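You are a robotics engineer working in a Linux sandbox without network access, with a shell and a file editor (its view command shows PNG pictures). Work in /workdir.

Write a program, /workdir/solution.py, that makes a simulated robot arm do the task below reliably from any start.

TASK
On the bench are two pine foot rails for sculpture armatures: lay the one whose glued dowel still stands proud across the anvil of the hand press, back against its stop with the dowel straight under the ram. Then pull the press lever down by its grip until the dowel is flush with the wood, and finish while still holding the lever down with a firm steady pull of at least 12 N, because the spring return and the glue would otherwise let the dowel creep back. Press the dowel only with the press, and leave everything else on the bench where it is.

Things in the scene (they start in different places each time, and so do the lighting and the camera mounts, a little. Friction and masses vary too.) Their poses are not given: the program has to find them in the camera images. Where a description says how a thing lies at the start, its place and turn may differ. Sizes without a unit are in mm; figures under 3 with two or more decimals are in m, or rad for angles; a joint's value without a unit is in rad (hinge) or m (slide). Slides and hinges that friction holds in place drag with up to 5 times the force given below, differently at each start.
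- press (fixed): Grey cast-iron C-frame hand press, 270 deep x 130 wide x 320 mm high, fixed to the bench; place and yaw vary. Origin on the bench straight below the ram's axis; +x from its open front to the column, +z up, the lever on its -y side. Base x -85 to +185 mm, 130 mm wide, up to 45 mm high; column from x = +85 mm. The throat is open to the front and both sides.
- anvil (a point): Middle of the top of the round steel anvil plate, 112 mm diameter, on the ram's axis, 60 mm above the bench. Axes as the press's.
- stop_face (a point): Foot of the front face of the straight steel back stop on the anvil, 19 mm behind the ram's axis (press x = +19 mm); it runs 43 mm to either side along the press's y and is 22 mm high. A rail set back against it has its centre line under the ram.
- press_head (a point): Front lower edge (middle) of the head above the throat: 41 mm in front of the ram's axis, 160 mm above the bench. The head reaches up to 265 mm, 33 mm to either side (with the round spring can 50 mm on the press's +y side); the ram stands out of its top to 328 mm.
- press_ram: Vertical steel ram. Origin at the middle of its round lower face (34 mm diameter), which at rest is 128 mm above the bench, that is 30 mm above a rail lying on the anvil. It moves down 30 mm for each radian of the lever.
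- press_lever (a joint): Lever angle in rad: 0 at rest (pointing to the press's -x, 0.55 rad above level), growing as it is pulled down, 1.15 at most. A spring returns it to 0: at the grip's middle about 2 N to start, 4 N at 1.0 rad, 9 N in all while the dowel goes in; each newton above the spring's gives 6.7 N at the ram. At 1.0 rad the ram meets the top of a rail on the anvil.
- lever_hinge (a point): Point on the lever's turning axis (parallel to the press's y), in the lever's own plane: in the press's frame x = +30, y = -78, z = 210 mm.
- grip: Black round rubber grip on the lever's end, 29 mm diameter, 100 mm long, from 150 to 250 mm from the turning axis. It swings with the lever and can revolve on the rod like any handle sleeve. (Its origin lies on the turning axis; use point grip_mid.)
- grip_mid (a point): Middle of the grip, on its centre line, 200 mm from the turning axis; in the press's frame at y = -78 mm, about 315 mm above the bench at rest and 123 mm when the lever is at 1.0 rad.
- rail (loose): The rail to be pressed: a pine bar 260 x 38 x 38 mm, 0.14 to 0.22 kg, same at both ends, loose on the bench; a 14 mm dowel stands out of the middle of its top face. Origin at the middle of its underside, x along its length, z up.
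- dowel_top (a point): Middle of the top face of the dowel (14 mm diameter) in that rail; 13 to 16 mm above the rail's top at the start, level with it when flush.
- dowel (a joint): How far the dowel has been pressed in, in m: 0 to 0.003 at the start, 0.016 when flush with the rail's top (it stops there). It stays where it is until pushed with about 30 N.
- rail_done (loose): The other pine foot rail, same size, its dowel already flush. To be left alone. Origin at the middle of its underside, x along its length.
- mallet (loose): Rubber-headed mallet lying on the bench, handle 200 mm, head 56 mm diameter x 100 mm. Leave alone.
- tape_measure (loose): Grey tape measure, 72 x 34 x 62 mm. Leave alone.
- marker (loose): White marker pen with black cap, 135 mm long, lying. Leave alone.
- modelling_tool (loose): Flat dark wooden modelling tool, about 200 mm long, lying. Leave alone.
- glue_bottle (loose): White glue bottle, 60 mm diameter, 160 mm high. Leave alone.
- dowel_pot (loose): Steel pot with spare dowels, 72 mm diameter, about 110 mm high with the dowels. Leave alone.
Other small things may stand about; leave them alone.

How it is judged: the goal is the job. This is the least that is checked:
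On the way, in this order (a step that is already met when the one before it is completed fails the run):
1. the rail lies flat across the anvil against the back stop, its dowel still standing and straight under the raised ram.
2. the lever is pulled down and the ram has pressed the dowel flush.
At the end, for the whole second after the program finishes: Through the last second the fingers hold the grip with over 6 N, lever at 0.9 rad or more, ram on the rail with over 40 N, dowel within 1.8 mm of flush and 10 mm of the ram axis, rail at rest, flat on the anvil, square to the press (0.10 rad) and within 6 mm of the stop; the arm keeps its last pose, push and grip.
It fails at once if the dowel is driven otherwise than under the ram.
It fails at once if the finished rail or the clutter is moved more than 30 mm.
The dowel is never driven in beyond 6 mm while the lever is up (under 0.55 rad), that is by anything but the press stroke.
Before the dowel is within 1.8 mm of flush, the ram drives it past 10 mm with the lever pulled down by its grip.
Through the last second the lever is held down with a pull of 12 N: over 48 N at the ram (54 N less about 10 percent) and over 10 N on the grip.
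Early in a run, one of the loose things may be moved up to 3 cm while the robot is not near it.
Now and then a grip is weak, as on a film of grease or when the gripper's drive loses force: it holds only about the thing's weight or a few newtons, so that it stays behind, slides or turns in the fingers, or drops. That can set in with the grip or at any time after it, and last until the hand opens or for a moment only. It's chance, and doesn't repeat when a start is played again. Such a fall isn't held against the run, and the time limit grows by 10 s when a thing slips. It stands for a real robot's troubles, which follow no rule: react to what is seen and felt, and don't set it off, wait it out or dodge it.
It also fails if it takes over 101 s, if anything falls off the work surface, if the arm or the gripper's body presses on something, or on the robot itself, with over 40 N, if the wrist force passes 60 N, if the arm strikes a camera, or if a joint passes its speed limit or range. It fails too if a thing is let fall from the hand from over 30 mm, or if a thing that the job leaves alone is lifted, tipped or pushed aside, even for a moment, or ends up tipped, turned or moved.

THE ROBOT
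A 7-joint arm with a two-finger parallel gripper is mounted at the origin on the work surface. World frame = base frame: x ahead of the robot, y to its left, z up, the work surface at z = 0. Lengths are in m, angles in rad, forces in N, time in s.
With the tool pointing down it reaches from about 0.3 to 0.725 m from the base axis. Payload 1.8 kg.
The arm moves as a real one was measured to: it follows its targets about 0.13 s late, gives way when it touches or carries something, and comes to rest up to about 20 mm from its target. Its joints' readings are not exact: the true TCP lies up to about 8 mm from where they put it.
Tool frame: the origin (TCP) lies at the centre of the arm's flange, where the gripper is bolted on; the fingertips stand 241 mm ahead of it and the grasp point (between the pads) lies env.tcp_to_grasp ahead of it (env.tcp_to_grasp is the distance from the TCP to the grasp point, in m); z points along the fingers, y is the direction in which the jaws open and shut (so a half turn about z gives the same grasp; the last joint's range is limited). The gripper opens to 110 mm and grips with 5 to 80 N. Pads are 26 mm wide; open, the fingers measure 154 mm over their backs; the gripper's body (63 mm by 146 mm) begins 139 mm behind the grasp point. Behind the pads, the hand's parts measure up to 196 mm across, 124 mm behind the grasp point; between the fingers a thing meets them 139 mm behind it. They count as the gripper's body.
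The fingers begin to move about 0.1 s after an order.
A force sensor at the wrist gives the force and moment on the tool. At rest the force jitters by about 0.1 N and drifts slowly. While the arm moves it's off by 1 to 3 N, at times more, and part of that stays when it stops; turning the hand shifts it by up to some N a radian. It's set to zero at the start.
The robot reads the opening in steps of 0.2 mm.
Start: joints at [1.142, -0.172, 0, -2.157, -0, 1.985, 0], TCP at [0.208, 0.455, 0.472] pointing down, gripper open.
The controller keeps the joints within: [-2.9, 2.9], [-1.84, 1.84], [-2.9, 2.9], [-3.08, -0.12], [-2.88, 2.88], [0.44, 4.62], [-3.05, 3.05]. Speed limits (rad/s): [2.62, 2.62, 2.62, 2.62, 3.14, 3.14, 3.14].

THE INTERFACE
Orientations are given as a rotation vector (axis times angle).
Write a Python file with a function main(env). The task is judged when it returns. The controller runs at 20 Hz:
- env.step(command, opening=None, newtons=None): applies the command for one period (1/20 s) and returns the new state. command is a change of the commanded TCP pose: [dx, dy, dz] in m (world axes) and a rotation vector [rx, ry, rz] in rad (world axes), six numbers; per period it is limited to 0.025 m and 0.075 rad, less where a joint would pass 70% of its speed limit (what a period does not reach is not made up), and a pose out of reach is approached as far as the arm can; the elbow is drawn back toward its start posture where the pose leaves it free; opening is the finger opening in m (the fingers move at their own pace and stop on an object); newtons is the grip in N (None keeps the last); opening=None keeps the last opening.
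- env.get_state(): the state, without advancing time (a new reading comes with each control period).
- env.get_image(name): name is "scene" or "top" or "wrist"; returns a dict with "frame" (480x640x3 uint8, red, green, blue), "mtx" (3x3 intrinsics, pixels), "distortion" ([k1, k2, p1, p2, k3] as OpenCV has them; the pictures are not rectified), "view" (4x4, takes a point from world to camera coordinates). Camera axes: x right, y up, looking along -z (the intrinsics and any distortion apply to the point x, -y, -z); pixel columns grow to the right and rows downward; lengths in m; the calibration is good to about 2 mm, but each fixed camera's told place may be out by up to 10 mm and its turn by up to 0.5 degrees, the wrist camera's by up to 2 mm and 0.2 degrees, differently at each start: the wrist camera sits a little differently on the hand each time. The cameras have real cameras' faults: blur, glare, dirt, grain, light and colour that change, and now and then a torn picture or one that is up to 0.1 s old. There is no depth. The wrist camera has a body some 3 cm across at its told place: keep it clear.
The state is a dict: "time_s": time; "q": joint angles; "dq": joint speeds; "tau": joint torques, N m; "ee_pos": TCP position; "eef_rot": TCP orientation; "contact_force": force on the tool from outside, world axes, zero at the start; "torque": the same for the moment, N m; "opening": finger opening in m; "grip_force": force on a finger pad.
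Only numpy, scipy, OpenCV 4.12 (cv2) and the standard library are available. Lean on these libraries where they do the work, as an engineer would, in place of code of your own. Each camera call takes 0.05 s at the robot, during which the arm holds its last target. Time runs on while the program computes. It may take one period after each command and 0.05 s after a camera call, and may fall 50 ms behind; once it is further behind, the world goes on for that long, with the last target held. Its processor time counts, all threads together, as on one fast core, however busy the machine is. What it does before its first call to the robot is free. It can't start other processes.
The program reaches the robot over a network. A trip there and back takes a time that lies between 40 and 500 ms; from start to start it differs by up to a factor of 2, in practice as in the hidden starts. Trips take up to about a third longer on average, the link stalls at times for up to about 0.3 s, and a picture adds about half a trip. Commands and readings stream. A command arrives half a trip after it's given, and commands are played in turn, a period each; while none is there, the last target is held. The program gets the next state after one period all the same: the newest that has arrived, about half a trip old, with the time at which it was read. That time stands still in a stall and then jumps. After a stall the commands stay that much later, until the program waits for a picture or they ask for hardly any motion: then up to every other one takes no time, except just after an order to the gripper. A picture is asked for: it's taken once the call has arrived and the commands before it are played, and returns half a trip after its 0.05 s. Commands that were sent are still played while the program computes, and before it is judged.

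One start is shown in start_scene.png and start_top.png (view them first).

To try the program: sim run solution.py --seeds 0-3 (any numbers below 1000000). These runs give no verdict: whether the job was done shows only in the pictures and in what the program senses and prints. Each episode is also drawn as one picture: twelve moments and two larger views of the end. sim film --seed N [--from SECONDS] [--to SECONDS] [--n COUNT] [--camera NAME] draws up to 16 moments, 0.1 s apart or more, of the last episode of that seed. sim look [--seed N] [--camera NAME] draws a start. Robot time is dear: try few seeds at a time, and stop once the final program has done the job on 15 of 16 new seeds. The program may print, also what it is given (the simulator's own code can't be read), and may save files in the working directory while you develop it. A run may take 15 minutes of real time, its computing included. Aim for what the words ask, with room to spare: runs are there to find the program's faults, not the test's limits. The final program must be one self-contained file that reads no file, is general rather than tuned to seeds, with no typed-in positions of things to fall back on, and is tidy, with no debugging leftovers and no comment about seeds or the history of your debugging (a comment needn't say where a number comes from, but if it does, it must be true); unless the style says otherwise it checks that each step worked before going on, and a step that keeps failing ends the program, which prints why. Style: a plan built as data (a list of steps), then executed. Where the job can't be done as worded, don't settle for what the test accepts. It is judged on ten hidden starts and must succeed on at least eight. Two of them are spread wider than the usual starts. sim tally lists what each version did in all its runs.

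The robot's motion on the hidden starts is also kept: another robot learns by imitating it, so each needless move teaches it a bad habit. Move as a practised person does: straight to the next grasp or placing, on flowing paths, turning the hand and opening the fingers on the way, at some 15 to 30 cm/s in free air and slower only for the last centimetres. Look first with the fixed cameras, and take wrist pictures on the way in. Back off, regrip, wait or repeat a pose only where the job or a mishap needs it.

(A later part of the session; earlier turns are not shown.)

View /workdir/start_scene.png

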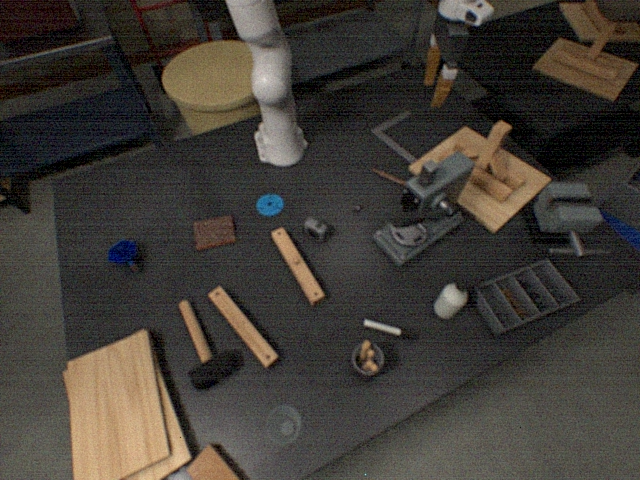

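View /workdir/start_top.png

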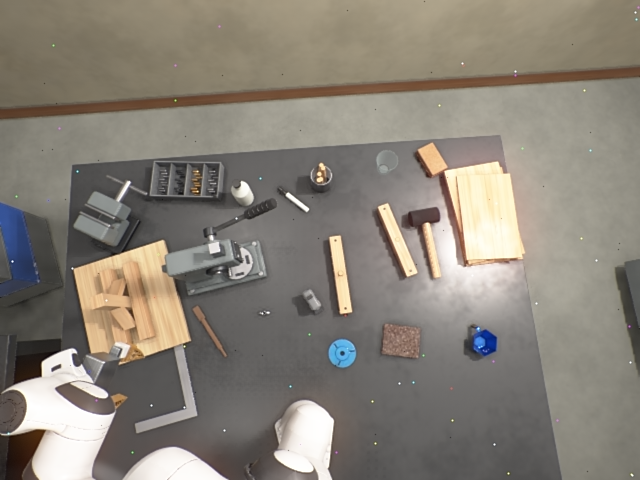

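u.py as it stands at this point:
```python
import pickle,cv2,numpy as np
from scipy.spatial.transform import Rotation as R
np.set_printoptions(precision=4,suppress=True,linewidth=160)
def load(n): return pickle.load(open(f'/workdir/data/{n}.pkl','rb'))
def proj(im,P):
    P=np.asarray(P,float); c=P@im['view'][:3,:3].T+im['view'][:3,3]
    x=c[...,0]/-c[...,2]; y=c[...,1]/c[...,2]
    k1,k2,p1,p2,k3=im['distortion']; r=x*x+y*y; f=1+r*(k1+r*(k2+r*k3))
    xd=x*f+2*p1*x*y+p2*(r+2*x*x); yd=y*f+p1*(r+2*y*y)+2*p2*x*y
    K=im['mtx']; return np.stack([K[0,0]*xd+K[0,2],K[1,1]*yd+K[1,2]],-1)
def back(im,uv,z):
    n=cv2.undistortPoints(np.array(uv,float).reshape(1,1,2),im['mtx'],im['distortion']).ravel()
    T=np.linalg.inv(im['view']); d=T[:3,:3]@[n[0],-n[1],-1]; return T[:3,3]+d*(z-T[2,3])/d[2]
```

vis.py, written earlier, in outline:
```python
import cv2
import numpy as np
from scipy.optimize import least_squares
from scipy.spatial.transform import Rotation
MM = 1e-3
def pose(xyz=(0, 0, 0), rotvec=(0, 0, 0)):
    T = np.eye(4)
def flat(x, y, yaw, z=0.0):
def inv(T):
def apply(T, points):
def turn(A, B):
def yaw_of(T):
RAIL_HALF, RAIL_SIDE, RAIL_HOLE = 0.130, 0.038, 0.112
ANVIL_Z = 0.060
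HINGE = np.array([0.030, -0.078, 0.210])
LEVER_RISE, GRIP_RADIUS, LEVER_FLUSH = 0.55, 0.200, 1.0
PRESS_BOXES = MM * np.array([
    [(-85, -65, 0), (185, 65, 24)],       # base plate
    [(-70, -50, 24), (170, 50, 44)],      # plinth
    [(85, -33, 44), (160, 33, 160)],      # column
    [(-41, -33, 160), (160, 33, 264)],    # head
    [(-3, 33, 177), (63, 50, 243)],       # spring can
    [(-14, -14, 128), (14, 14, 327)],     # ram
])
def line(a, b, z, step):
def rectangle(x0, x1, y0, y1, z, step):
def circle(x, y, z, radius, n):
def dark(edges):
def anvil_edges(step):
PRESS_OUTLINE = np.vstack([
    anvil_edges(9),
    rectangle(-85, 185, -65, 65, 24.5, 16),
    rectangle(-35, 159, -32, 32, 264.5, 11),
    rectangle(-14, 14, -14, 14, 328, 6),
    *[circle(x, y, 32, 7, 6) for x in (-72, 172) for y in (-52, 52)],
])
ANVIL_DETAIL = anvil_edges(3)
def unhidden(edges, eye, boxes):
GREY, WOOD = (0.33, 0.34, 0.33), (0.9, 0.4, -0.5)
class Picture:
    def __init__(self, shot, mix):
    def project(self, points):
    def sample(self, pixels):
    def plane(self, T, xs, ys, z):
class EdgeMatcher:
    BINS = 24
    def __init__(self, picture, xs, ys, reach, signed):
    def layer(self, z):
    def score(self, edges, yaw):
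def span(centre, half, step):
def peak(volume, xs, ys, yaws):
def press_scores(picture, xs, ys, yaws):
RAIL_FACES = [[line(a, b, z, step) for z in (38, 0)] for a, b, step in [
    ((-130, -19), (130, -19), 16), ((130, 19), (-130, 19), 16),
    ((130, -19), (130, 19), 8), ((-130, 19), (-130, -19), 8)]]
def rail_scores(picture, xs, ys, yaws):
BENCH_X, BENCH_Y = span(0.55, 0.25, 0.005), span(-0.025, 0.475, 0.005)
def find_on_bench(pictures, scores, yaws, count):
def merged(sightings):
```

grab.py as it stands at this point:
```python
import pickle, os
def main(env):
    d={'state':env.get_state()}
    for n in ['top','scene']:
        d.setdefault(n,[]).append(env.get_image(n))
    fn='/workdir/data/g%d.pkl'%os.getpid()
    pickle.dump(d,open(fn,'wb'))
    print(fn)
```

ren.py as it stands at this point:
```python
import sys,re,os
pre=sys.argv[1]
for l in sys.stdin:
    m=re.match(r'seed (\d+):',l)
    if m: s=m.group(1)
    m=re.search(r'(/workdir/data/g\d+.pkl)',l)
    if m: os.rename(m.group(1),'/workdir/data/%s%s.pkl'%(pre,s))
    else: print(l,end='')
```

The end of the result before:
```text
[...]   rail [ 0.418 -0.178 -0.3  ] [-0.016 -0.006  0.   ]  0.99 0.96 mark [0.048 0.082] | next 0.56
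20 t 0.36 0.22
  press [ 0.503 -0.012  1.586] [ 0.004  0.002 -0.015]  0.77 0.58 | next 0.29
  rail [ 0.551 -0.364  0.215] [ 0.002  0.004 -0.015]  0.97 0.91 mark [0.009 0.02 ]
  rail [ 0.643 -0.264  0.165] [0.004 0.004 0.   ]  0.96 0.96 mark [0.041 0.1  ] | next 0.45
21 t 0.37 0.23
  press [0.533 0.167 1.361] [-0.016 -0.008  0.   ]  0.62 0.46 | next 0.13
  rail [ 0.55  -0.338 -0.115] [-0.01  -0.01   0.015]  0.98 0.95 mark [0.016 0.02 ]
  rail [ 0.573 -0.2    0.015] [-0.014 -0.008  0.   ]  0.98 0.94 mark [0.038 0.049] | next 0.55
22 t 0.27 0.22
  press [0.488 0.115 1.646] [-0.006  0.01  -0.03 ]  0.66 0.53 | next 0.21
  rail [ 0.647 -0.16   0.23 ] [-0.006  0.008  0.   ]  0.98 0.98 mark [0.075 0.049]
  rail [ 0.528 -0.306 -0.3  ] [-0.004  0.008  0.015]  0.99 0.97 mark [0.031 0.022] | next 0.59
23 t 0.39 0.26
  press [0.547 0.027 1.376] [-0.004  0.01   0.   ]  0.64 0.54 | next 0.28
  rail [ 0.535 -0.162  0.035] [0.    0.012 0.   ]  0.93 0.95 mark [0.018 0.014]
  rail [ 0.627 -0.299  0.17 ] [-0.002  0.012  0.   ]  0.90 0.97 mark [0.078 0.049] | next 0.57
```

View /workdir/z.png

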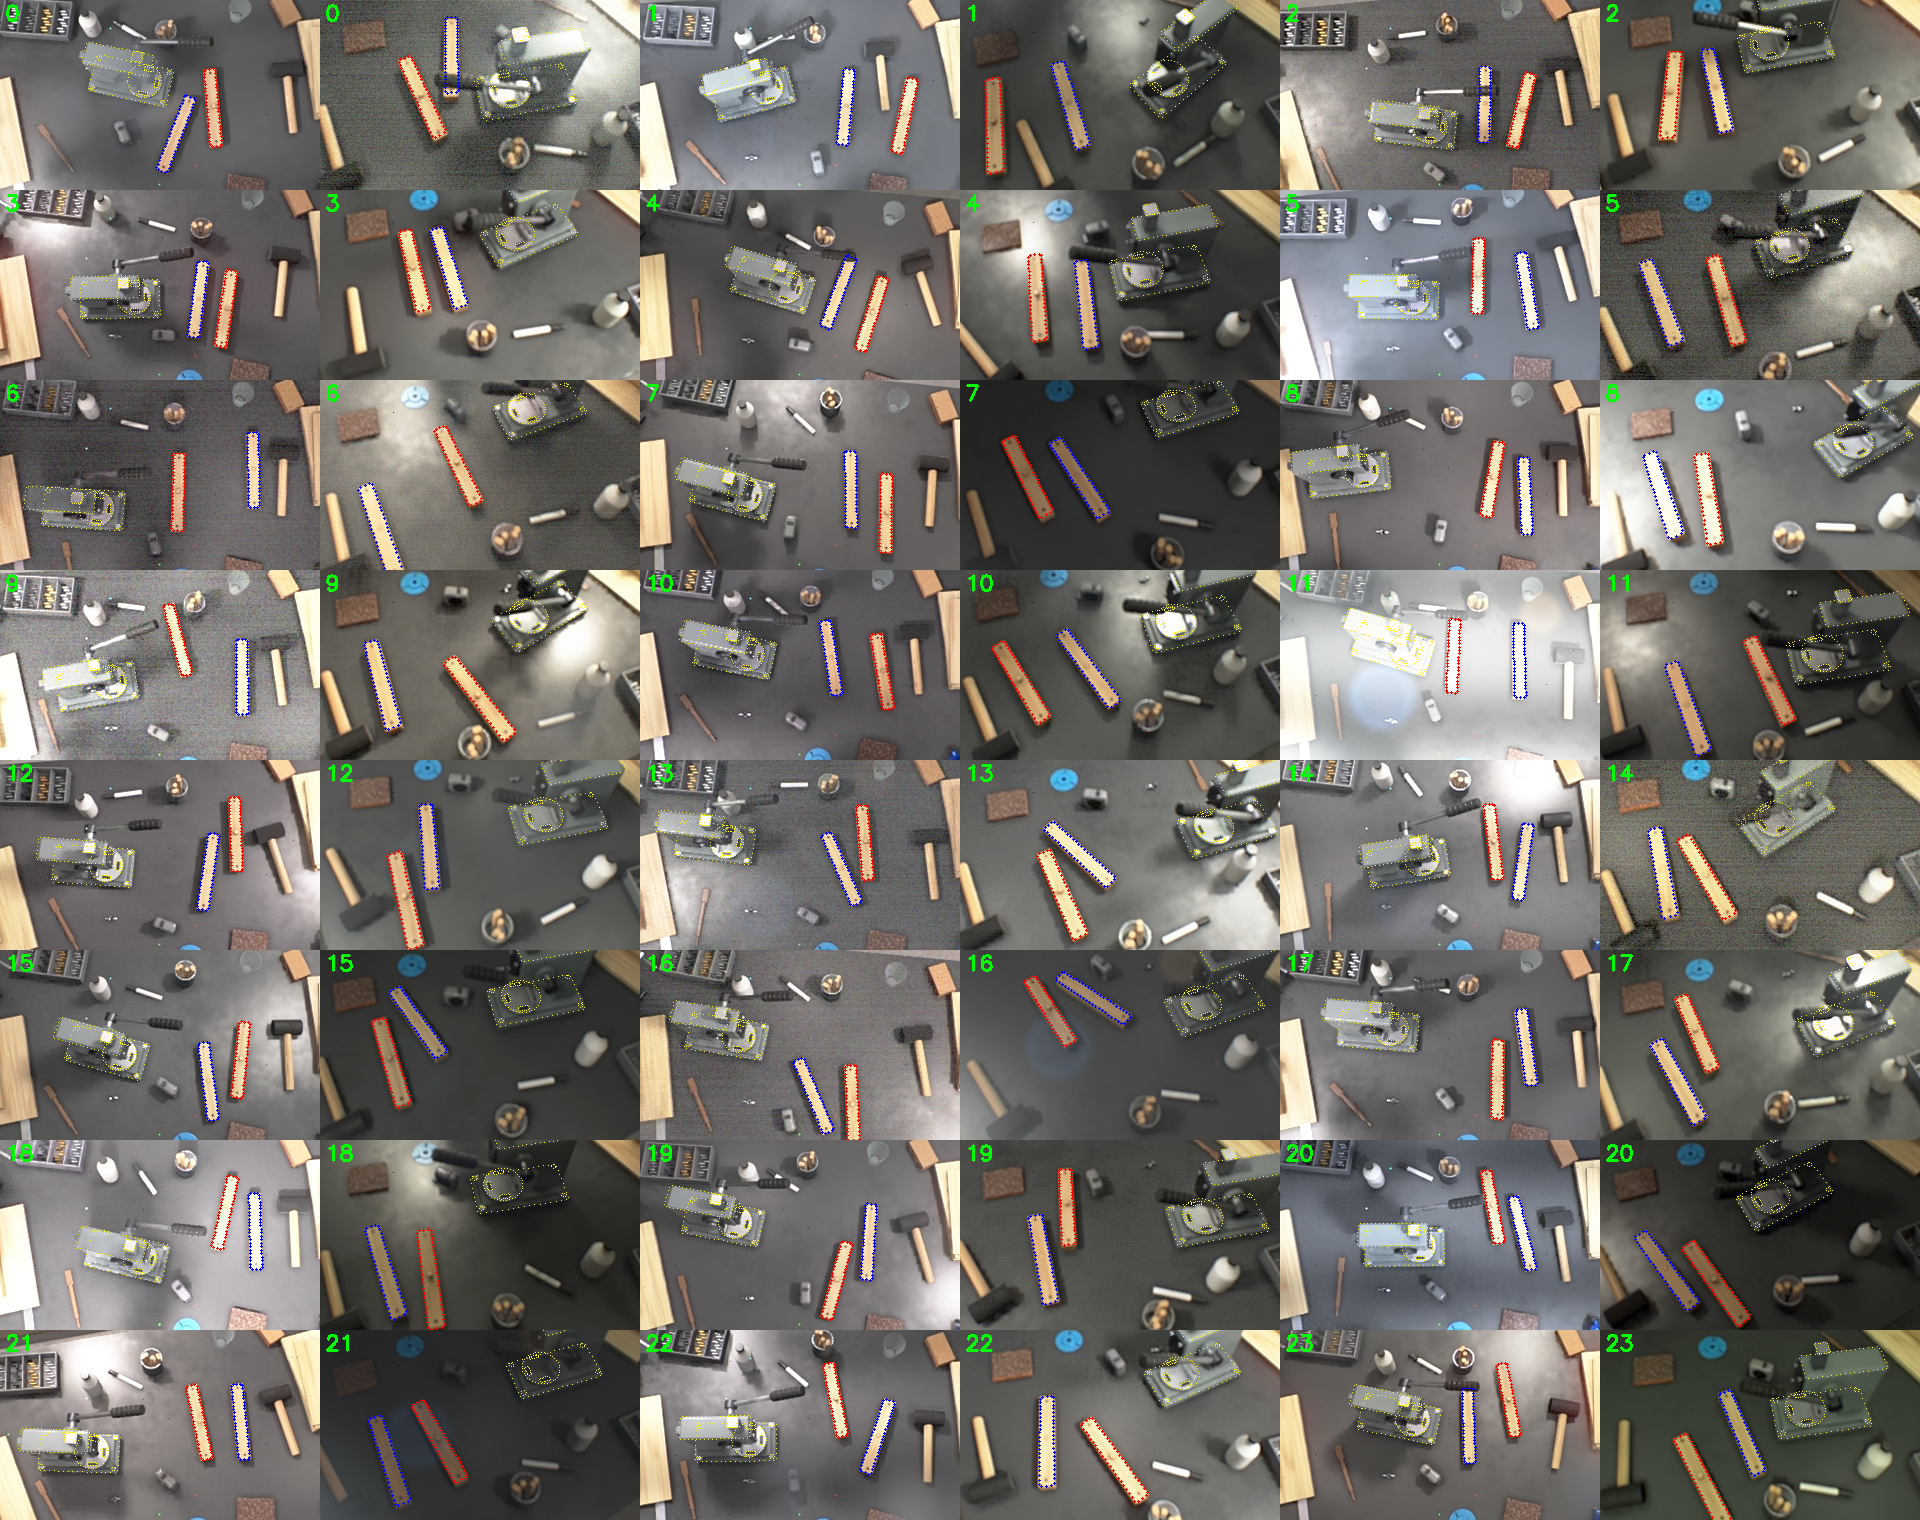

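```bash
cd /workdir; cat > z.py <<'E'
from u import load
from vis import *
import pickle
P=pickle.load(open('poses_0.pkl','rb'))
ims=[]
for s in range(24):
    d=load('s%d'%s); T=P[s][0]; pic=Picture(d['top'][0],GREY)
    xs=np.arange(-.36,.2,.0018); ys=np.arange(-.33,.2,.0018)
    X,Y=np.meshgrid(xs,ys); uv=pic.project(apply(T,np.dstack([X,Y,0*X+.06]))).astype('f4')
    im=cv2.remap(d['top'][0]['frame'][:,:,::-1],uv,None,cv2.INTER_CUBIC)
    f=lambda x,y:(int((x+.36)/.0018),int((y+.33)/.0018))
    cv2.rectangle(im,f(-.11,-.13),f(.019,.13),(0,255,0),1); cv2.line(im,f(-.2,-.078),f(0,-.078),(0,0,255),1)
    im=im[::-1].copy(); cv2.putText(im,str(s),(5,20),0,.7,(0,255,0),2); ims.append(im)
cv2.imwrite('z.png',np.vstack([np.hstack(ims[i:i+6]) for i in range(0,24,6)]))
for s in range(24):
    r=inv(P[s][0])@P[s][1][P[s][2]]; print(s,np.round(r[:2,3],3),round(yaw_of(r)+np.pi/2,2))
d=load('survey12'); L=d['log']
for im,s in d['pics'][:5]:
    k=max(i for i,l in enumerate(L) if l[2]['time_s']<=s['time_s']); print(s['time_s'],s['ee_pos'],L[k][2]['time_s'],L[k][2]['ee_pos'],L[k+1][2]['time_s'],L[k+1][2]['ee_pos'])
E
python3 z.py
```

View /workdir/z.png

```text
0 [-0.24  0.04] 0.27
1 [-0.43   0.203] -0.51
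2 [-0.297 -0.09 ] -0.16
3 [-0.307  0.035] -0.17
4 [-0.3   -0.003] -0.04
5 [-0.218 -0.086] -0.01
6 [-0.262 -0.079] 0.03
7 [-0.46  -0.064] 0.21
8 [-0.428  0.068] -0.31
9 [-0.25 -0.11] 0.07
10 [-0.455 -0.041] 0.34
11 [-0.158 -0.035] 0.24
12 [-0.423 -0.148] 0.09
13 [-0.464 -0.053] 0.17
14 [-0.247 -0.022] -0.07
15 [-0.394 -0.098] 0.14
16 [-0.408  0.157] 0.19
17 [-0.365  0.131] 0.05
18 [-0.243 -0.22 ] -0.01
19 [-0.371  0.126] -0.08
20 [-0.252 -0.138] 0.16
21 [-0.352 -0.115] 0.22
22 [-0.284 -0.141] 0.17
23 [-0.302 -0.142] 0.36
2.9417 [0.2937 0.2654 0.4625] 2.475 [0.2935 0.2654 0.4625] 2.9833 [0.2937 0.2654 0.4625]
4.5417 [0.2676 0.1347 0.444 ] 4.1917 [0.2676 0.1347 0.444 ] 4.5833 [0.2676 0.1348 0.444 ]
6.4417 [ 0.2853 -0.0639  0.3937] 6.1417 [ 0.2853 -0.0639  0.3937] 6.5 [ 0.2853 -0.0639  0.3938]
7.9833 [0.363  0.0154 0.3252] 7.6917 [0.3627 0.0164 0.3228] 8.0417 [0.363  0.0154 0.3254]
9.4583 [0.3673 0.0632 0.3187] 9.1833 [0.3671 0.0632 0.3174] 9.5 [0.3673 0.0632 0.3188]
```

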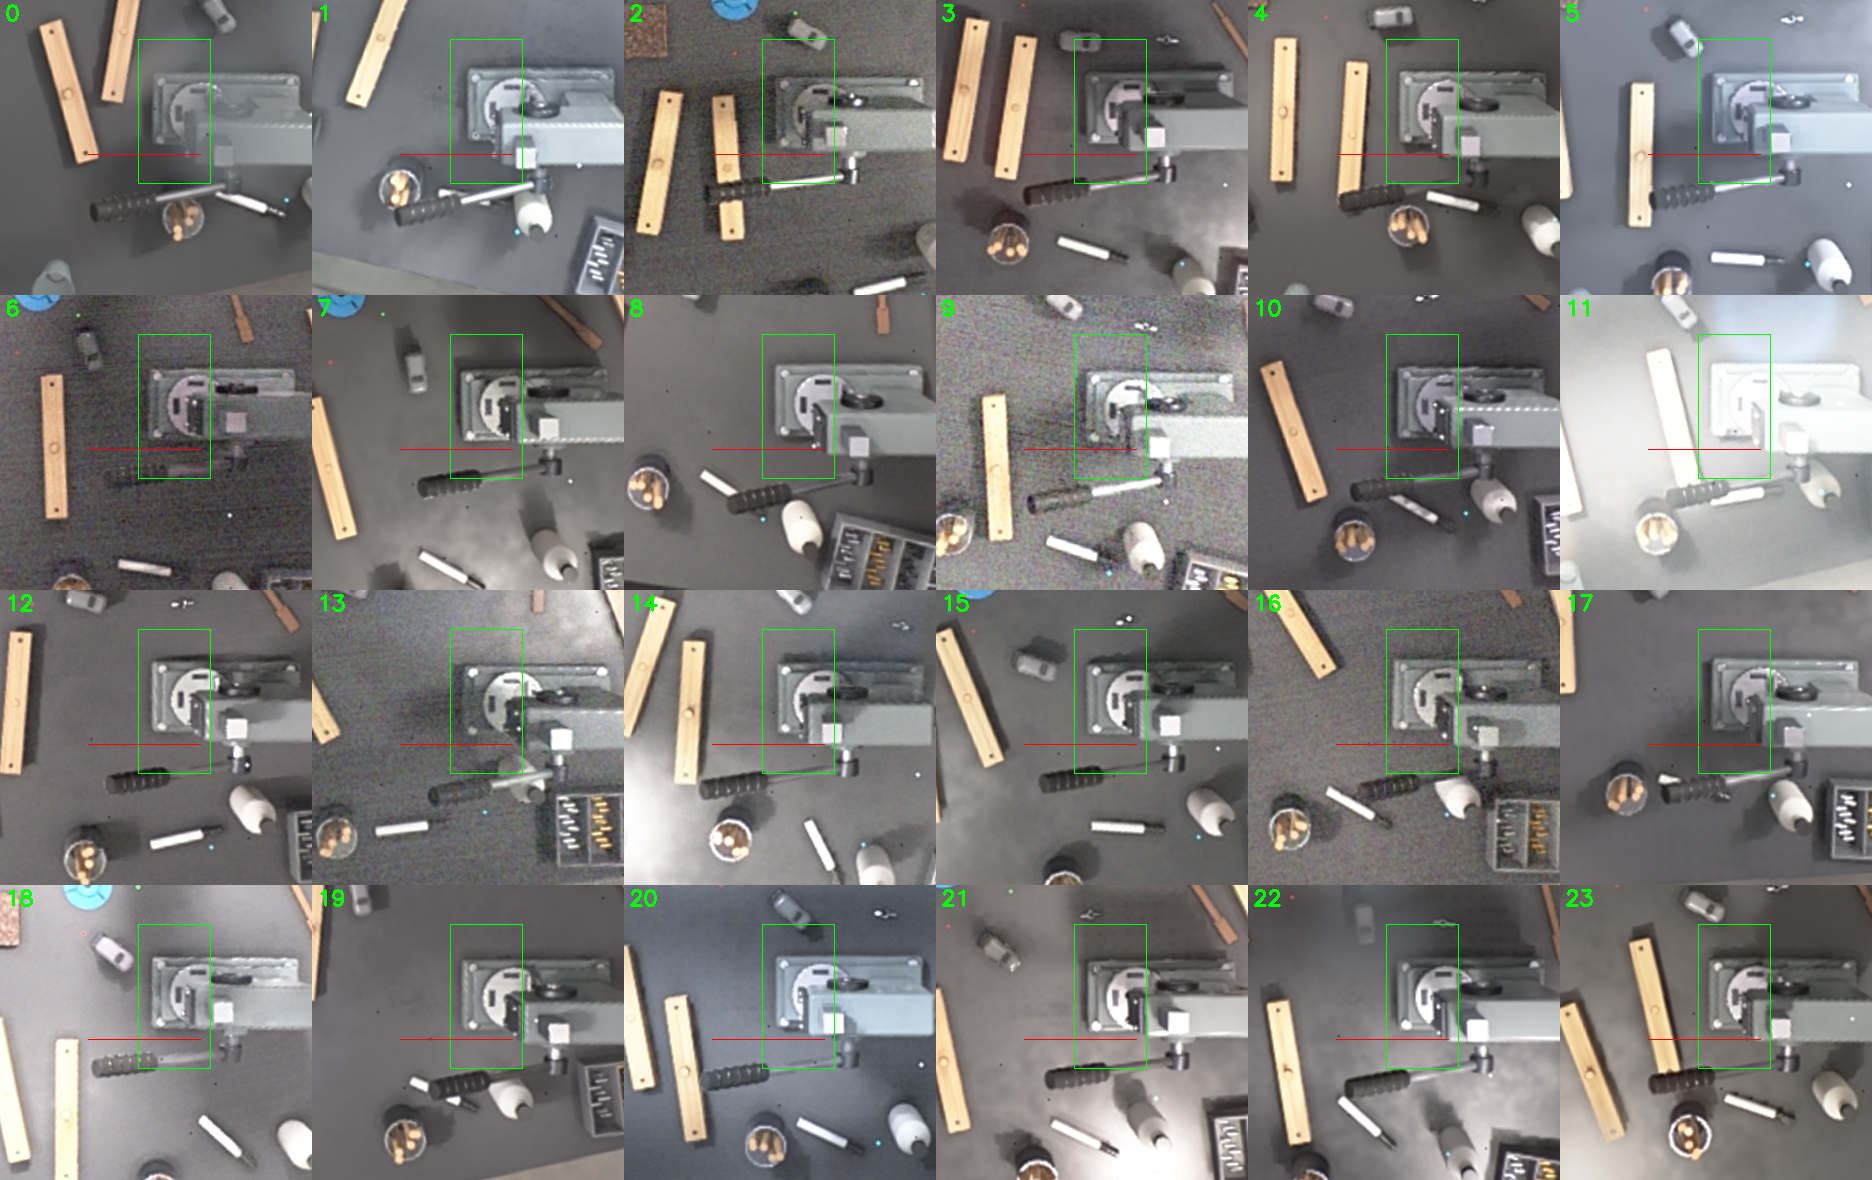

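```bash
cd /workdir; cat > z.py <<'E'
from u import *
import pickle,vis
P=pickle.load(open('poses_0.pkl','rb'))
ims=[]
for s in (13,19,1,16):
  d=load('s%d'%s);T=P[s][0]
  for c in ('top','scene'):
    im=d[c][0]; u=proj(im,vis.apply(T,[0,-.13,.08])); x,y=int(u[0])-40,int(u[1])-40; f=6
    fr=cv2.resize(im['frame'][y:y+80,x:x+80,::-1],None,fx=f,fy=f,interpolation=cv2.INTER_CUBIC)
    for z in (.06,):
        l=vis.apply(T,[(-.019,0,z),(-.019,-.13,z),(.019,-.13,z),(.019,0,z)])
        cv2.polylines(fr,[np.int32(((proj(im,l)-(x,y)+.5)*f-.5))],False,(0,255,0),1)
    ims.append(fr)
d=load('survey12')
a=d['pics'][10][0]['frame'][:160,30:430,::-1]; b=d['pics'][11][0]['frame'][:160,100:500,::-1]
row=cv2.resize(np.hstack([a,b]),(1920,384),interpolation=cv2.INTER_CUBIC)
cv2.imwrite('z.png',np.vstack([np.hstack(ims[:4]),np.hstack(ims[4:]),row]))
E
python3 z.py; sim run grab.py --seeds 24-47 | python3 ren.py s | grep -c seed; OMP_NUM_THREADS=1 python3 t1.py 24 48 | awk '/press/{print} /rail/{print}' | cut -c1-130; mv z.png z2.png; python3 z.py
```

View /workdir/z.png

```text
24
  press [0.468 0.115 1.571] [ 0.01  -0.012  0.   ]  0.59 0.57 | next 0.15
  rail [ 0.537 -0.208 -0.035] [ 0.008 -0.012  0.015]  0.99 0.98 mark [0.058 0.062]
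  rail [ 0.457 -0.33  -0.4  ] [ 0.008 -0.01   0.   ]  0.97 0.94 mark [0.044 0.098] | next 0.59
  press [ 0.547 -0.04   1.511] [ 0.01  -0.006 -0.015]  0.60 0.49 | next 0.23
  rail [ 0.585 -0.398 -0.05 ] [ 0.008 -0.006 -0.015]  0.94 0.97 mark [0.056 0.08 ]
  rail [ 0.526 -0.207 -0.015] [ 0.006 -0.002  0.   ]  0.97 0.85 mark [0.029 0.047] | next 0.56
  press [0.488 0.138 1.676] [0.01  0.004 0.   ]  0.71 0.47 | next 0.15
  rail [ 0.491 -0.126  0.05 ] [0.014 0.004 0.015]  0.99 0.93 mark [0.041 0.108]
  rail [ 0.552 -0.347  0.23 ] [0.018 0.004 0.   ]  0.99 0.97 mark [0.016 0.021] | next 0.52
  press [ 0.503 -0.001  1.481] [ 0.002  0.006 -0.015]  0.71 0.65 | next 0.36
  rail [ 0.635 -0.34  -0.17 ] [0.   0.01 0.  ]  0.97 0.97 mark [0.015 0.01 ]
  rail [ 0.61  -0.233  0.18 ] [0.002 0.01  0.   ]  0.90 0.97 mark [0.08  0.023] | next 0.64
  press [0.504 0.173 1.346] [ 0.006  0.    -0.06 ]  0.73 0.53 | next 0.25
  rail [ 0.461 -0.242  0.465] [ 0.002 -0.002 -0.015]  0.98 0.97 mark [0.064 0.046]
  rail [ 0.594 -0.04   0.265] [ 0.006 -0.004 -0.015]  0.98 0.97 mark [0.018 0.013] | next 0.46
  press [0.616 0.035 1.481] [ 0.012 -0.008 -0.03 ]  0.58 0.53 | next 0.27
  rail [ 0.498 -0.2   -0.05 ] [ 0.012 -0.008  0.   ]  0.99 0.96 mark [0.023 0.018]
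  rail [ 0.59  -0.335  0.115] [ 0.012 -0.01   0.   ]  0.97 0.96 mark [0.072 0.055] | next 0.57
  press [0.524 0.019 1.631] [ 0.016  0.006 -0.015]  0.69 0.61 | next 0.23
  rail [ 0.498 -0.271 -0.035] [ 0.012  0.006 -0.015]  0.98 0.98 mark [0.057 0.099]
  rail [ 0.516 -0.341 -0.035] [0.012 0.006 0.   ]  0.97 0.98 mark [0.014 0.019] | next 0.57
  press [0.53  0.027 1.571] [-0.018 -0.004  0.   ]  0.63 0.60 | next 0.16
  rail [ 0.48  -0.235  0.115] [-0.016 -0.004  0.03 ]  0.95 0.94 mark [0.039 0.111]
  rail [ 0.671 -0.317  0.27 ] [-0.014 -0.004  0.03 ]  0.94 0.97 mark [0.024 0.024] | next 0.55
  press [0.485 0.14  1.496] [-0.008 -0.016 -0.03 ]  0.61 0.54 | next 0.17
  rail [ 0.65  -0.223  0.1  ] [-0.006 -0.018  0.015]  0.97 0.96 mark [0.058 0.068]
  rail [ 0.592 -0.328 -0.035] [-0.008 -0.02   0.015]  0.97 0.96 mark [0.024 0.014] | next 0.61
  press [0.61  0.02  1.451] [-0.002 -0.002  0.   ]  0.72 0.48 | next 0.24
  rail [ 0.52  -0.312  0.17 ] [ 0.    -0.002  0.   ]  0.98 0.97 mark [0.033 0.093]
  rail [ 0.55  -0.182 -0.35 ] [-0.002 -0.002 -0.015]  0.97 0.94 mark [0.014 0.012] | next 0.59
  press [0.605 0.157 1.661] [ 0.     0.006 -0.03 ]  0.63 0.31 | next 0.13
  rail [ 0.54  -0.367 -0.05 ] [0.    0.004 0.   ]  0.88 0.91 mark [0.025 0.038]
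  rail [ 0.545 -0.278 -0.22 ] [ 0.     0.006 -0.015]  0.97 0.93 mark [0.072 0.078] | next 0.56
  press [0.563 0.192 1.796] [ 0.    -0.012 -0.015]  0.62 0.53 | next 0.20
  rail [ 0.523 -0.297  0.115] [ 0.002 -0.008  0.   ]  0.97 0.72 mark [0.032 0.083]
  rail [ 0.447 -0.22   0.18 ] [ 0.    -0.01  -0.015]  0.98 0.71 mark [0.013 0.006] | next 0.59
  press [0.49  0.043 1.541] [ 0.     0.012 -0.03 ]  0.67 0.58 | next 0.29
  rail [ 0.48  -0.392  0.1  ] [0.   0.01 0.  ]  0.98 0.96 mark [0.067 0.052]
  rail [ 0.552 -0.188  0.23 ] [0.002 0.01  0.   ]  0.91 0.97 mark [0.019 0.019] | next 0.56
  press [0.487 0.183 1.691] [ 0.006  0.    -0.015]  0.59 0.45 | next 0.20
  rail [ 0.559 -0.217 -0.17 ] [0.004 0.002 0.   ]  0.98 0.98 mark [0.013 0.021]
  rail [ 0.408 -0.384 -0.15 ] [0.002 0.004 0.   ]  0.97 0.97 mark [0.032 0.105] | next 0.57
  press [0.465 0.022 1.646] [-0.012 -0.014 -0.015]  0.75 0.65 | next 0.24
  rail [ 0.627 -0.305 -0.3  ] [-0.01  -0.016  0.   ]  0.95 0.96 mark [0.067 0.047]
  rail [ 0.573 -0.21  -0.17 ] [-0.012 -0.016  0.   ]  0.98 0.96 mark [0.02 0.02] | next 0.57
  press [0.515 0.163 1.481] [ 0.012  0.004 -0.03 ]  0.72 0.44 | next 0.11
  rail [ 0.599 -0.091 -0.165] [ 0.008  0.006 -0.015]  0.97 0.96 mark [0.047 0.052]
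  rail [ 0.559 -0.354  0.265] [ 0.006  0.006 -0.015]  0.95 0.97 mark [0.021 0.019] | next 0.49
  press [0.576 0.151 1.361] [0.014 0.022 0.   ]  0.64 0.55 | next 0.15
  rail [ 0.492 -0.238 -0.4  ] [0.018 0.016 0.   ]  0.98 0.97 mark [0.059 0.108]
  rail [ 0.512 -0.322 -0.365] [0.018 0.014 0.015]  0.98 0.96 mark [0.032 0.035] | next 0.60
  press [0.592 0.053 1.736] [ 0.006 -0.002 -0.015]  0.57 0.54 | next 0.20
  rail [ 0.564 -0.098 -0.03 ] [ 0.004 -0.002  0.015]  0.97 0.96 mark [0.067 0.062]
  rail [ 0.481 -0.31   0.165] [ 0.004 -0.004  0.   ]  0.97 0.95 mark [0.021 0.031] | next 0.57
  press [0.615 0.005 1.676] [ 0.     0.002 -0.015]  0.64 0.54 | next 0.26
  rail [ 0.488 -0.398  0.015] [-0.002  0.     0.   ]  0.97 0.95 mark [0.085 0.041]
  rail [ 0.483 -0.222 -0.2  ] [-0.002  0.004  0.   ]  0.98 0.96 mark [0.025 0.016] | next 0.56
  press [ 0.485 -0.061  1.736] [-0.002  0.006  0.   ]  0.70 0.54 | next 0.35
  rail [ 0.483 -0.36  -0.085] [0.002 0.002 0.   ]  0.98 0.97 mark [0.042 0.119]
  rail [ 0.546 -0.192  0.4  ] [0.004 0.004 0.   ]  0.92 0.92 mark [0.049 0.072] | next 0.57
  press [0.563 0.135 1.796] [0.002 0.    0.   ]  0.53 0.42 | next 0.17
  rail [ 0.638 -0.077  0.05 ] [ 0.004 -0.002  0.   ]  0.98 0.96 mark [0.024 0.028]
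  rail [ 0.483 -0.225  0.27 ] [ 0.004 -0.004  0.03 ]  0.99 0.94 mark [0.035 0.075] | next 0.56
  press [0.537 0.168 1.736] [-0.02   0.012 -0.015]  0.65 0.24 | next 0.09
  rail [ 0.592 -0.267 -0.33 ] [-0.022  0.012  0.   ]  0.96 0.84 mark [0.058 0.099]
  rail [ 0.512 -0.373  0.165] [-0.018  0.01   0.015]  0.96 0.84 mark [0.036 0.037] | next 0.50
  press [0.573 0.053 1.661] [ 0.002  0.002 -0.015]  0.64 0.33 | next 0.25
  rail [ 0.63  -0.309  0.035] [0.002 0.004 0.   ]  0.97 0.97 mark [0.029 0.047]
  rail [ 0.525 -0.232  0.265] [0.002 0.002 0.   ]  0.99 0.97 mark [0.039 0.106] | next 0.59
  press [0.602 0.163 1.376] [-0.012 -0.014 -0.015]  0.58 0.47 | next 0.27
  rail [ 0.483 -0.453 -0.33 ] [-0.006 -0.014  0.015]  0.98 0.96 mark [0.061 0.066]
  rail [ 0.583 -0.172  0.215] [-0.006 -0.012  0.015]  0.98 0.97 mark [0.028 0.033] | next 0.40
```

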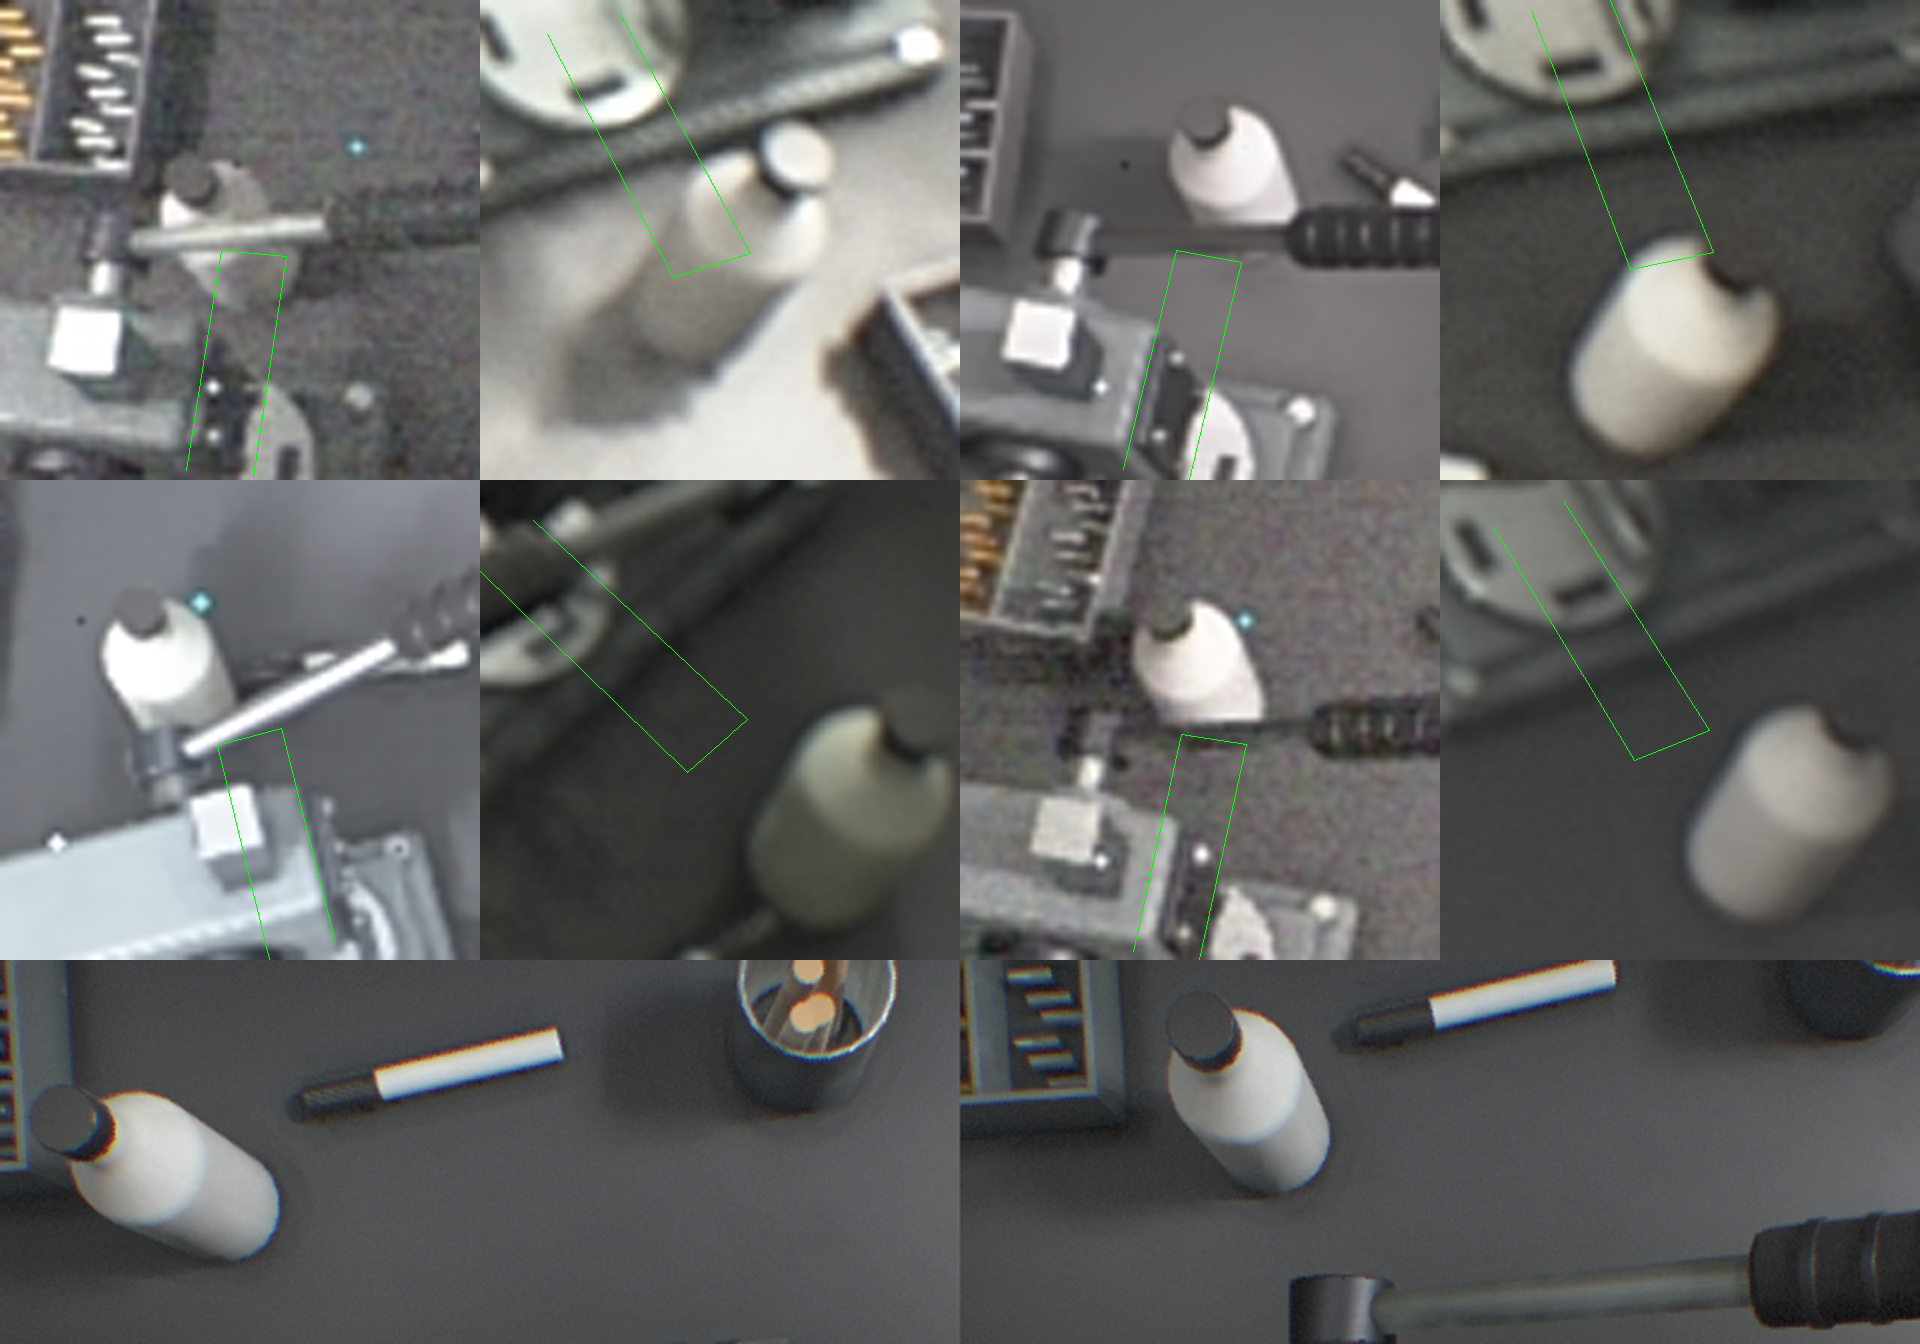

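```bash
cd /workdir; cat >> vis.py <<'E'


POT_RIM = np.vstack([circle(0, 0, 80, 37.5, 24), dark(circle(0, 0, 80, 32, 24))])


def pot_scores(picture, xs, ys, _):
    return EdgeMatcher(picture, xs, ys, 0.04, signed=True).score(POT_RIM, 0)[None]


# The bottle's outline for an eye toward -x: foot, flanks and shoulder.
BOTTLE_OUTLINE = np.vstack([circle(0, 0, 0, 30, 24)[7:18], circle(0, 0, 100, 30, 24)[[3, 4, 5, 19, 20, 21]]]
                           + [circle(0, 0, z, 30, 4)[1::2] for z in (0, 25, 50, 75, 100)] * 2)


def bottle_scores(picture, xs, ys, _):
    matcher = EdgeMatcher(picture, xs, ys, 0.035, signed=True)
    X, Y = np.meshgrid(xs - picture.eye[0], ys - picture.eye[1])
    sector = np.rint(np.arctan2(Y, X) / 0.15)
    return sum(matcher.score(BOTTLE_OUTLINE, 0.15 * k) * (sector == k) for k in np.unique(sector))[None]
E
sed -i 's/^BENCH_X, BENCH_Y = .*/BENCH_X, BENCH_Y = span(0.58, 0.29, 0.005), span(-0.08, 0.48, 0.005)/' vis.py
cat > t2.py <<'E'
from u import load
from vis import *
import vis,time,sys,pickle
from multiprocessing import Pool
np.set_printoptions(precision=3,suppress=True,linewidth=200)
def f(s):
    d=load('s%d'%s)
    shots=[d['top'][0],d['scene'][0]]
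    G=[Picture(x,GREY) for x in shots]
    pr=find_on_bench(G,press_scores,span(np.pi/2,.9,.06),1)[0]; t=time.process_time()
    out='%d'%s
    for name,fn in (('bottle',bottle_scores),('pot',pot_scores)):
        b=find_on_bench(G,fn,[0],2)
        out+=' %s %s %s %.2f %.2f next %.2f'%(name,*[np.int32(1000*apply(inv(flat(*pr[c][0])),[*b[0][c][0][:2],0])[:2]) for c in (0,1)],b[0][0][1],b[0][1][1],merged(b[1])[1])
    out+=' t %.2f'%(time.process_time()-t)
    return out
if __name__=='__main__':
    for r in Pool(4).map(f,range(48)): print(r)
E
OMP_NUM_THREADS=1 python3 t2.py
```

```text
0 bottle [ 230 -159] [ 231 -158] 0.80 0.36 next 0.52 pot [ -33 -180] [ -33 -179] 0.29 0.50 next 0.17 t 0.08
1 bottle [  30 -180] [  37 -178] 0.67 0.74 next 0.37 pot [-207 -138] [-202 -137] 0.41 0.58 next 0.13 t 0.10
2 bottle [ 208 -239] [ 209 -235] 0.76 0.36 next 0.42 pot [ -15 -353] [ -15 -346] 0.45 0.59 next 0.16 t 0.08
3 bottle [ 103 -319] [ 118 -308] 0.34 0.73 next 0.32 pot [-230 -229] [-217 -236] 0.53 0.53 next 0.16 t 0.08
4 bottle [ 175 -216] [ 181 -214] 0.91 0.87 next 0.64 pot [ -72 -197] [ -69 -200] 0.47 0.55 next 0.53 t 0.07
5 bottle [ 125 -279] [ 129 -277] 0.91 0.19 next 0.45 pot [-159 -309] [-157 -309] 0.49 0.50 next 0.36 t 0.08
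6 bottle [  61 -349] [  76 -347] 0.82 0.79 next 0.50 pot [-463 -419] [-450 -434] 0.30 0.49 next 0.42 t 0.07
7 bottle [ 102 -298] [  79 -265] 0.52 0.79 next 0.24 pot [-191 -387] [-187 -387] 0.67 0.64 next 0.12 t 0.07
8 bottle [ -43 -221] [ -32 -219] 0.92 0.85 next 0.51 pot [-317 -142] [-308 -148] 0.69 0.57 next 0.63 t 0.08
9 bottle [  18 -251] [  38 -255] 0.80 0.14 next 0.40 pot [-327 -217] [-330 -214] 0.50 0.64 next 0.14 t 0.08
10 bottle [  85 -171] [  91 -166] 0.69 0.77 next 0.46 pot [-169 -232] [-161 -239] 0.37 0.57 next 0.14 t 0.09
11 bottle [ 100 -145] [ 101 -140] 0.57 0.72 next 0.50 pot [-190 -225] [-189 -222] 0.42 0.60 next 0.52 t 0.07
12 bottle [  90 -200] [  95 -194] 0.79 0.93 next 0.51 pot [-216 -280] [-204 -284] 0.64 0.60 next 0.19 t 0.07
13 bottle [-324 -238] [-304 -226] 0.49 0.48 next 0.29 pot [-319 -232] [-317 -228] 0.50 0.72 next 0.15 t 0.07
14 bottle [  89 -312] [ 100 -307] 0.77 0.86 next 0.27 pot [-169 -241] [-159 -245] 0.70 0.45 next 0.17 t 0.07
15 bottle [ 131 -203] [ 136 -195] 0.84 0.93 next 0.43 pot [-136 -333] [-127 -334] 0.68 0.60 next 0.51 t 0.07
16 bottle [  27 -183] [  27 -169] 0.60 0.88 next 0.49 pot [-284 -223] [-273 -227] 0.61 0.60 next 0.48 t 0.07
17 bottle [  54 -195] [  58 -194] 0.75 0.43 next 0.44 pot [-240 -164] [-240 -164] 0.41 0.69 next 0.45 t 0.08
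18 bottle [ 181 -273] [ 186 -264] 0.96 0.88 next 0.52 pot [ -78 -350] [ -70 -351] 0.41 0.60 next 0.17 t 0.08
19 bottle [  -5 -175] [  -3 -172] 0.60 0.90 next 0.52 pot [-199 -247] [-196 -248] 0.64 0.55 next 0.56 t 0.07
20 bottle [ 152 -244] [ 158 -240] 0.93 0.83 next 0.50 pot [-105 -265] [-101 -261] 0.56 0.55 next 0.16 t 0.08
21 bottle [  43 -159] [  34 -222] 0.39 0.51 next 0.30 pot [-181 -321] [-179 -321] 0.66 0.60 next 0.51 t 0.08
22 bottle [  65 -243] [  29 -277] 0.24 0.80 next 0.26 pot [-246 -337] [-238 -340] 0.65 0.67 next 0.17 t 0.07
23 bottle [ 139 -179] [ 142 -174] 0.81 0.90 next 0.46 pot [-124 -241] [-120 -238] 0.81 0.58 next 0.14 t 0.07
24 bottle [  80 -300] [ 126 -278] 0.67 0.39 next 0.57 pot [-194 -320] [-192 -316] 0.51 0.76 next 0.50 t 0.07
25 bottle [ 194 -183] [ 199 -180] 0.76 0.91 next 0.42 pot [ -94 -184] [ -91 -182] 0.51 0.49 next 0.37 t 0.06
26 bottle [ -14 -267] [  -9 -264] 0.95 0.87 next 0.57 pot [-298 -221] [-295 -224] 0.40 0.73 next 0.48 t 0.07
27 bottle [ 168 -237] [ 173 -231] 0.70 0.88 next 0.29 pot [ -61 -311] [ -55 -306] 0.81 0.58 next 0.18 t 0.07
28 bottle [  87 -293] [ 100 -285] 0.75 0.91 next 0.50 pot [-218 -320] [-203 -326] 0.85 0.53 next 0.45 t 0.08
29 bottle [ 151 -187] [ 158 -182] 0.39 0.51 next 0.32 pot [ -85 -203] [ -78 -205] 0.57 0.61 next 0.14 t 0.08
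30 bottle [ 113 -199] [ 114 -195] 0.81 0.94 next 0.38 pot [-124 -221] [-123 -219] 0.58 0.68 next 0.61 t 0.07
31 bottle [ 129 -281] [ 133 -277] 0.90 0.85 next 0.24 pot [-127 -250] [-125 -248] 0.59 0.62 next 0.12 t 0.07
32 bottle [  42 -262] [  69 -291] 0.78 0.23 next 0.43 pot [-204 -311] [-192 -316] 0.69 0.62 next 0.16 t 0.07
33 bottle [ 182 -174] [ 183 -172] 0.85 0.74 next 0.65 pot [-149 -179] [-148 -174] 0.26 0.70 next 0.50 t 0.08
34 bottle [   0 -202] [   7 -200] 0.74 0.90 next 0.38 pot [-314 -104] [-309 -113] 0.63 0.52 next 0.16 t 0.07
35 bottle [-115 -183] [-109 -180] 0.64 0.85 next 0.60 pot [-373 -111] [-368 -113] 0.58 0.66 next 0.55 t 0.08
36 bottle [ 133 -269] [ 137 -263] 0.74 0.90 next 0.32 pot [-136 -297] [-127 -299] 0.74 0.58 next 0.13 t 0.08
37 bottle [ -87 -297] [ -96 -259] 0.93 0.11 next 0.57 pot [-314 -282] [-306 -279] 0.43 0.69 next 0.14 t 0.07
38 bottle [ 100 -348] [ 105 -342] 0.86 0.93 next 0.46 pot [-186 -274] [-181 -275] 0.70 0.55 next 0.19 t 0.07
39 bottle [  -2 -277] [   5 -271] 0.84 0.93 next 0.46 pot [-296 -299] [-285 -302] 0.82 0.61 next 0.20 t 0.07
40 bottle [-20  35] [-9 29] 0.24 0.32 next 0.57 pot [-237 -210] [-238 -214] 0.45 0.66 next 0.16 t 0.07
41 bottle [  56 -223] [  62 -218] 0.60 0.85 next 0.31 pot [-189 -146] [-187 -147] 0.46 0.51 next 0.16 t 0.07
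42 bottle [ 111 -213] [ 116 -210] 0.78 0.95 next 0.25 pot [-170 -173] [-163 -174] 0.43 0.59 next 0.22 t 0.07
43 bottle [ 204 -312] [ 206 -315] 0.86 0.75 next 0.49 pot [ -96 -290] [ -99 -291] 0.61 0.63 next 0.13 t 0.07
44 bottle [ -21 -179] [ -16 -176] 0.43 0.48 next 0.44 pot [-324 -117] [-325 -113] 0.68 0.52 next 0.15 t 0.07
45 bottle [-104 -238] [ -98 -235] 0.82 0.60 next 0.57 pot [-343 -234] [-337 -240] 0.53 0.37 next 0.32 t 0.07
46 bottle [  83 -198] [  86 -193] 0.86 0.90 next 0.50 pot [ 182 -291] [ 161 -300] 0.17 0.19 next 0.15 t 0.07
47 bottle [  75 -163] [  69 -174] 0.28 0.40 next 0.47 pot [-207 -266] [-199 -266] 0.77 0.59 next 0.11 t 0.08
```

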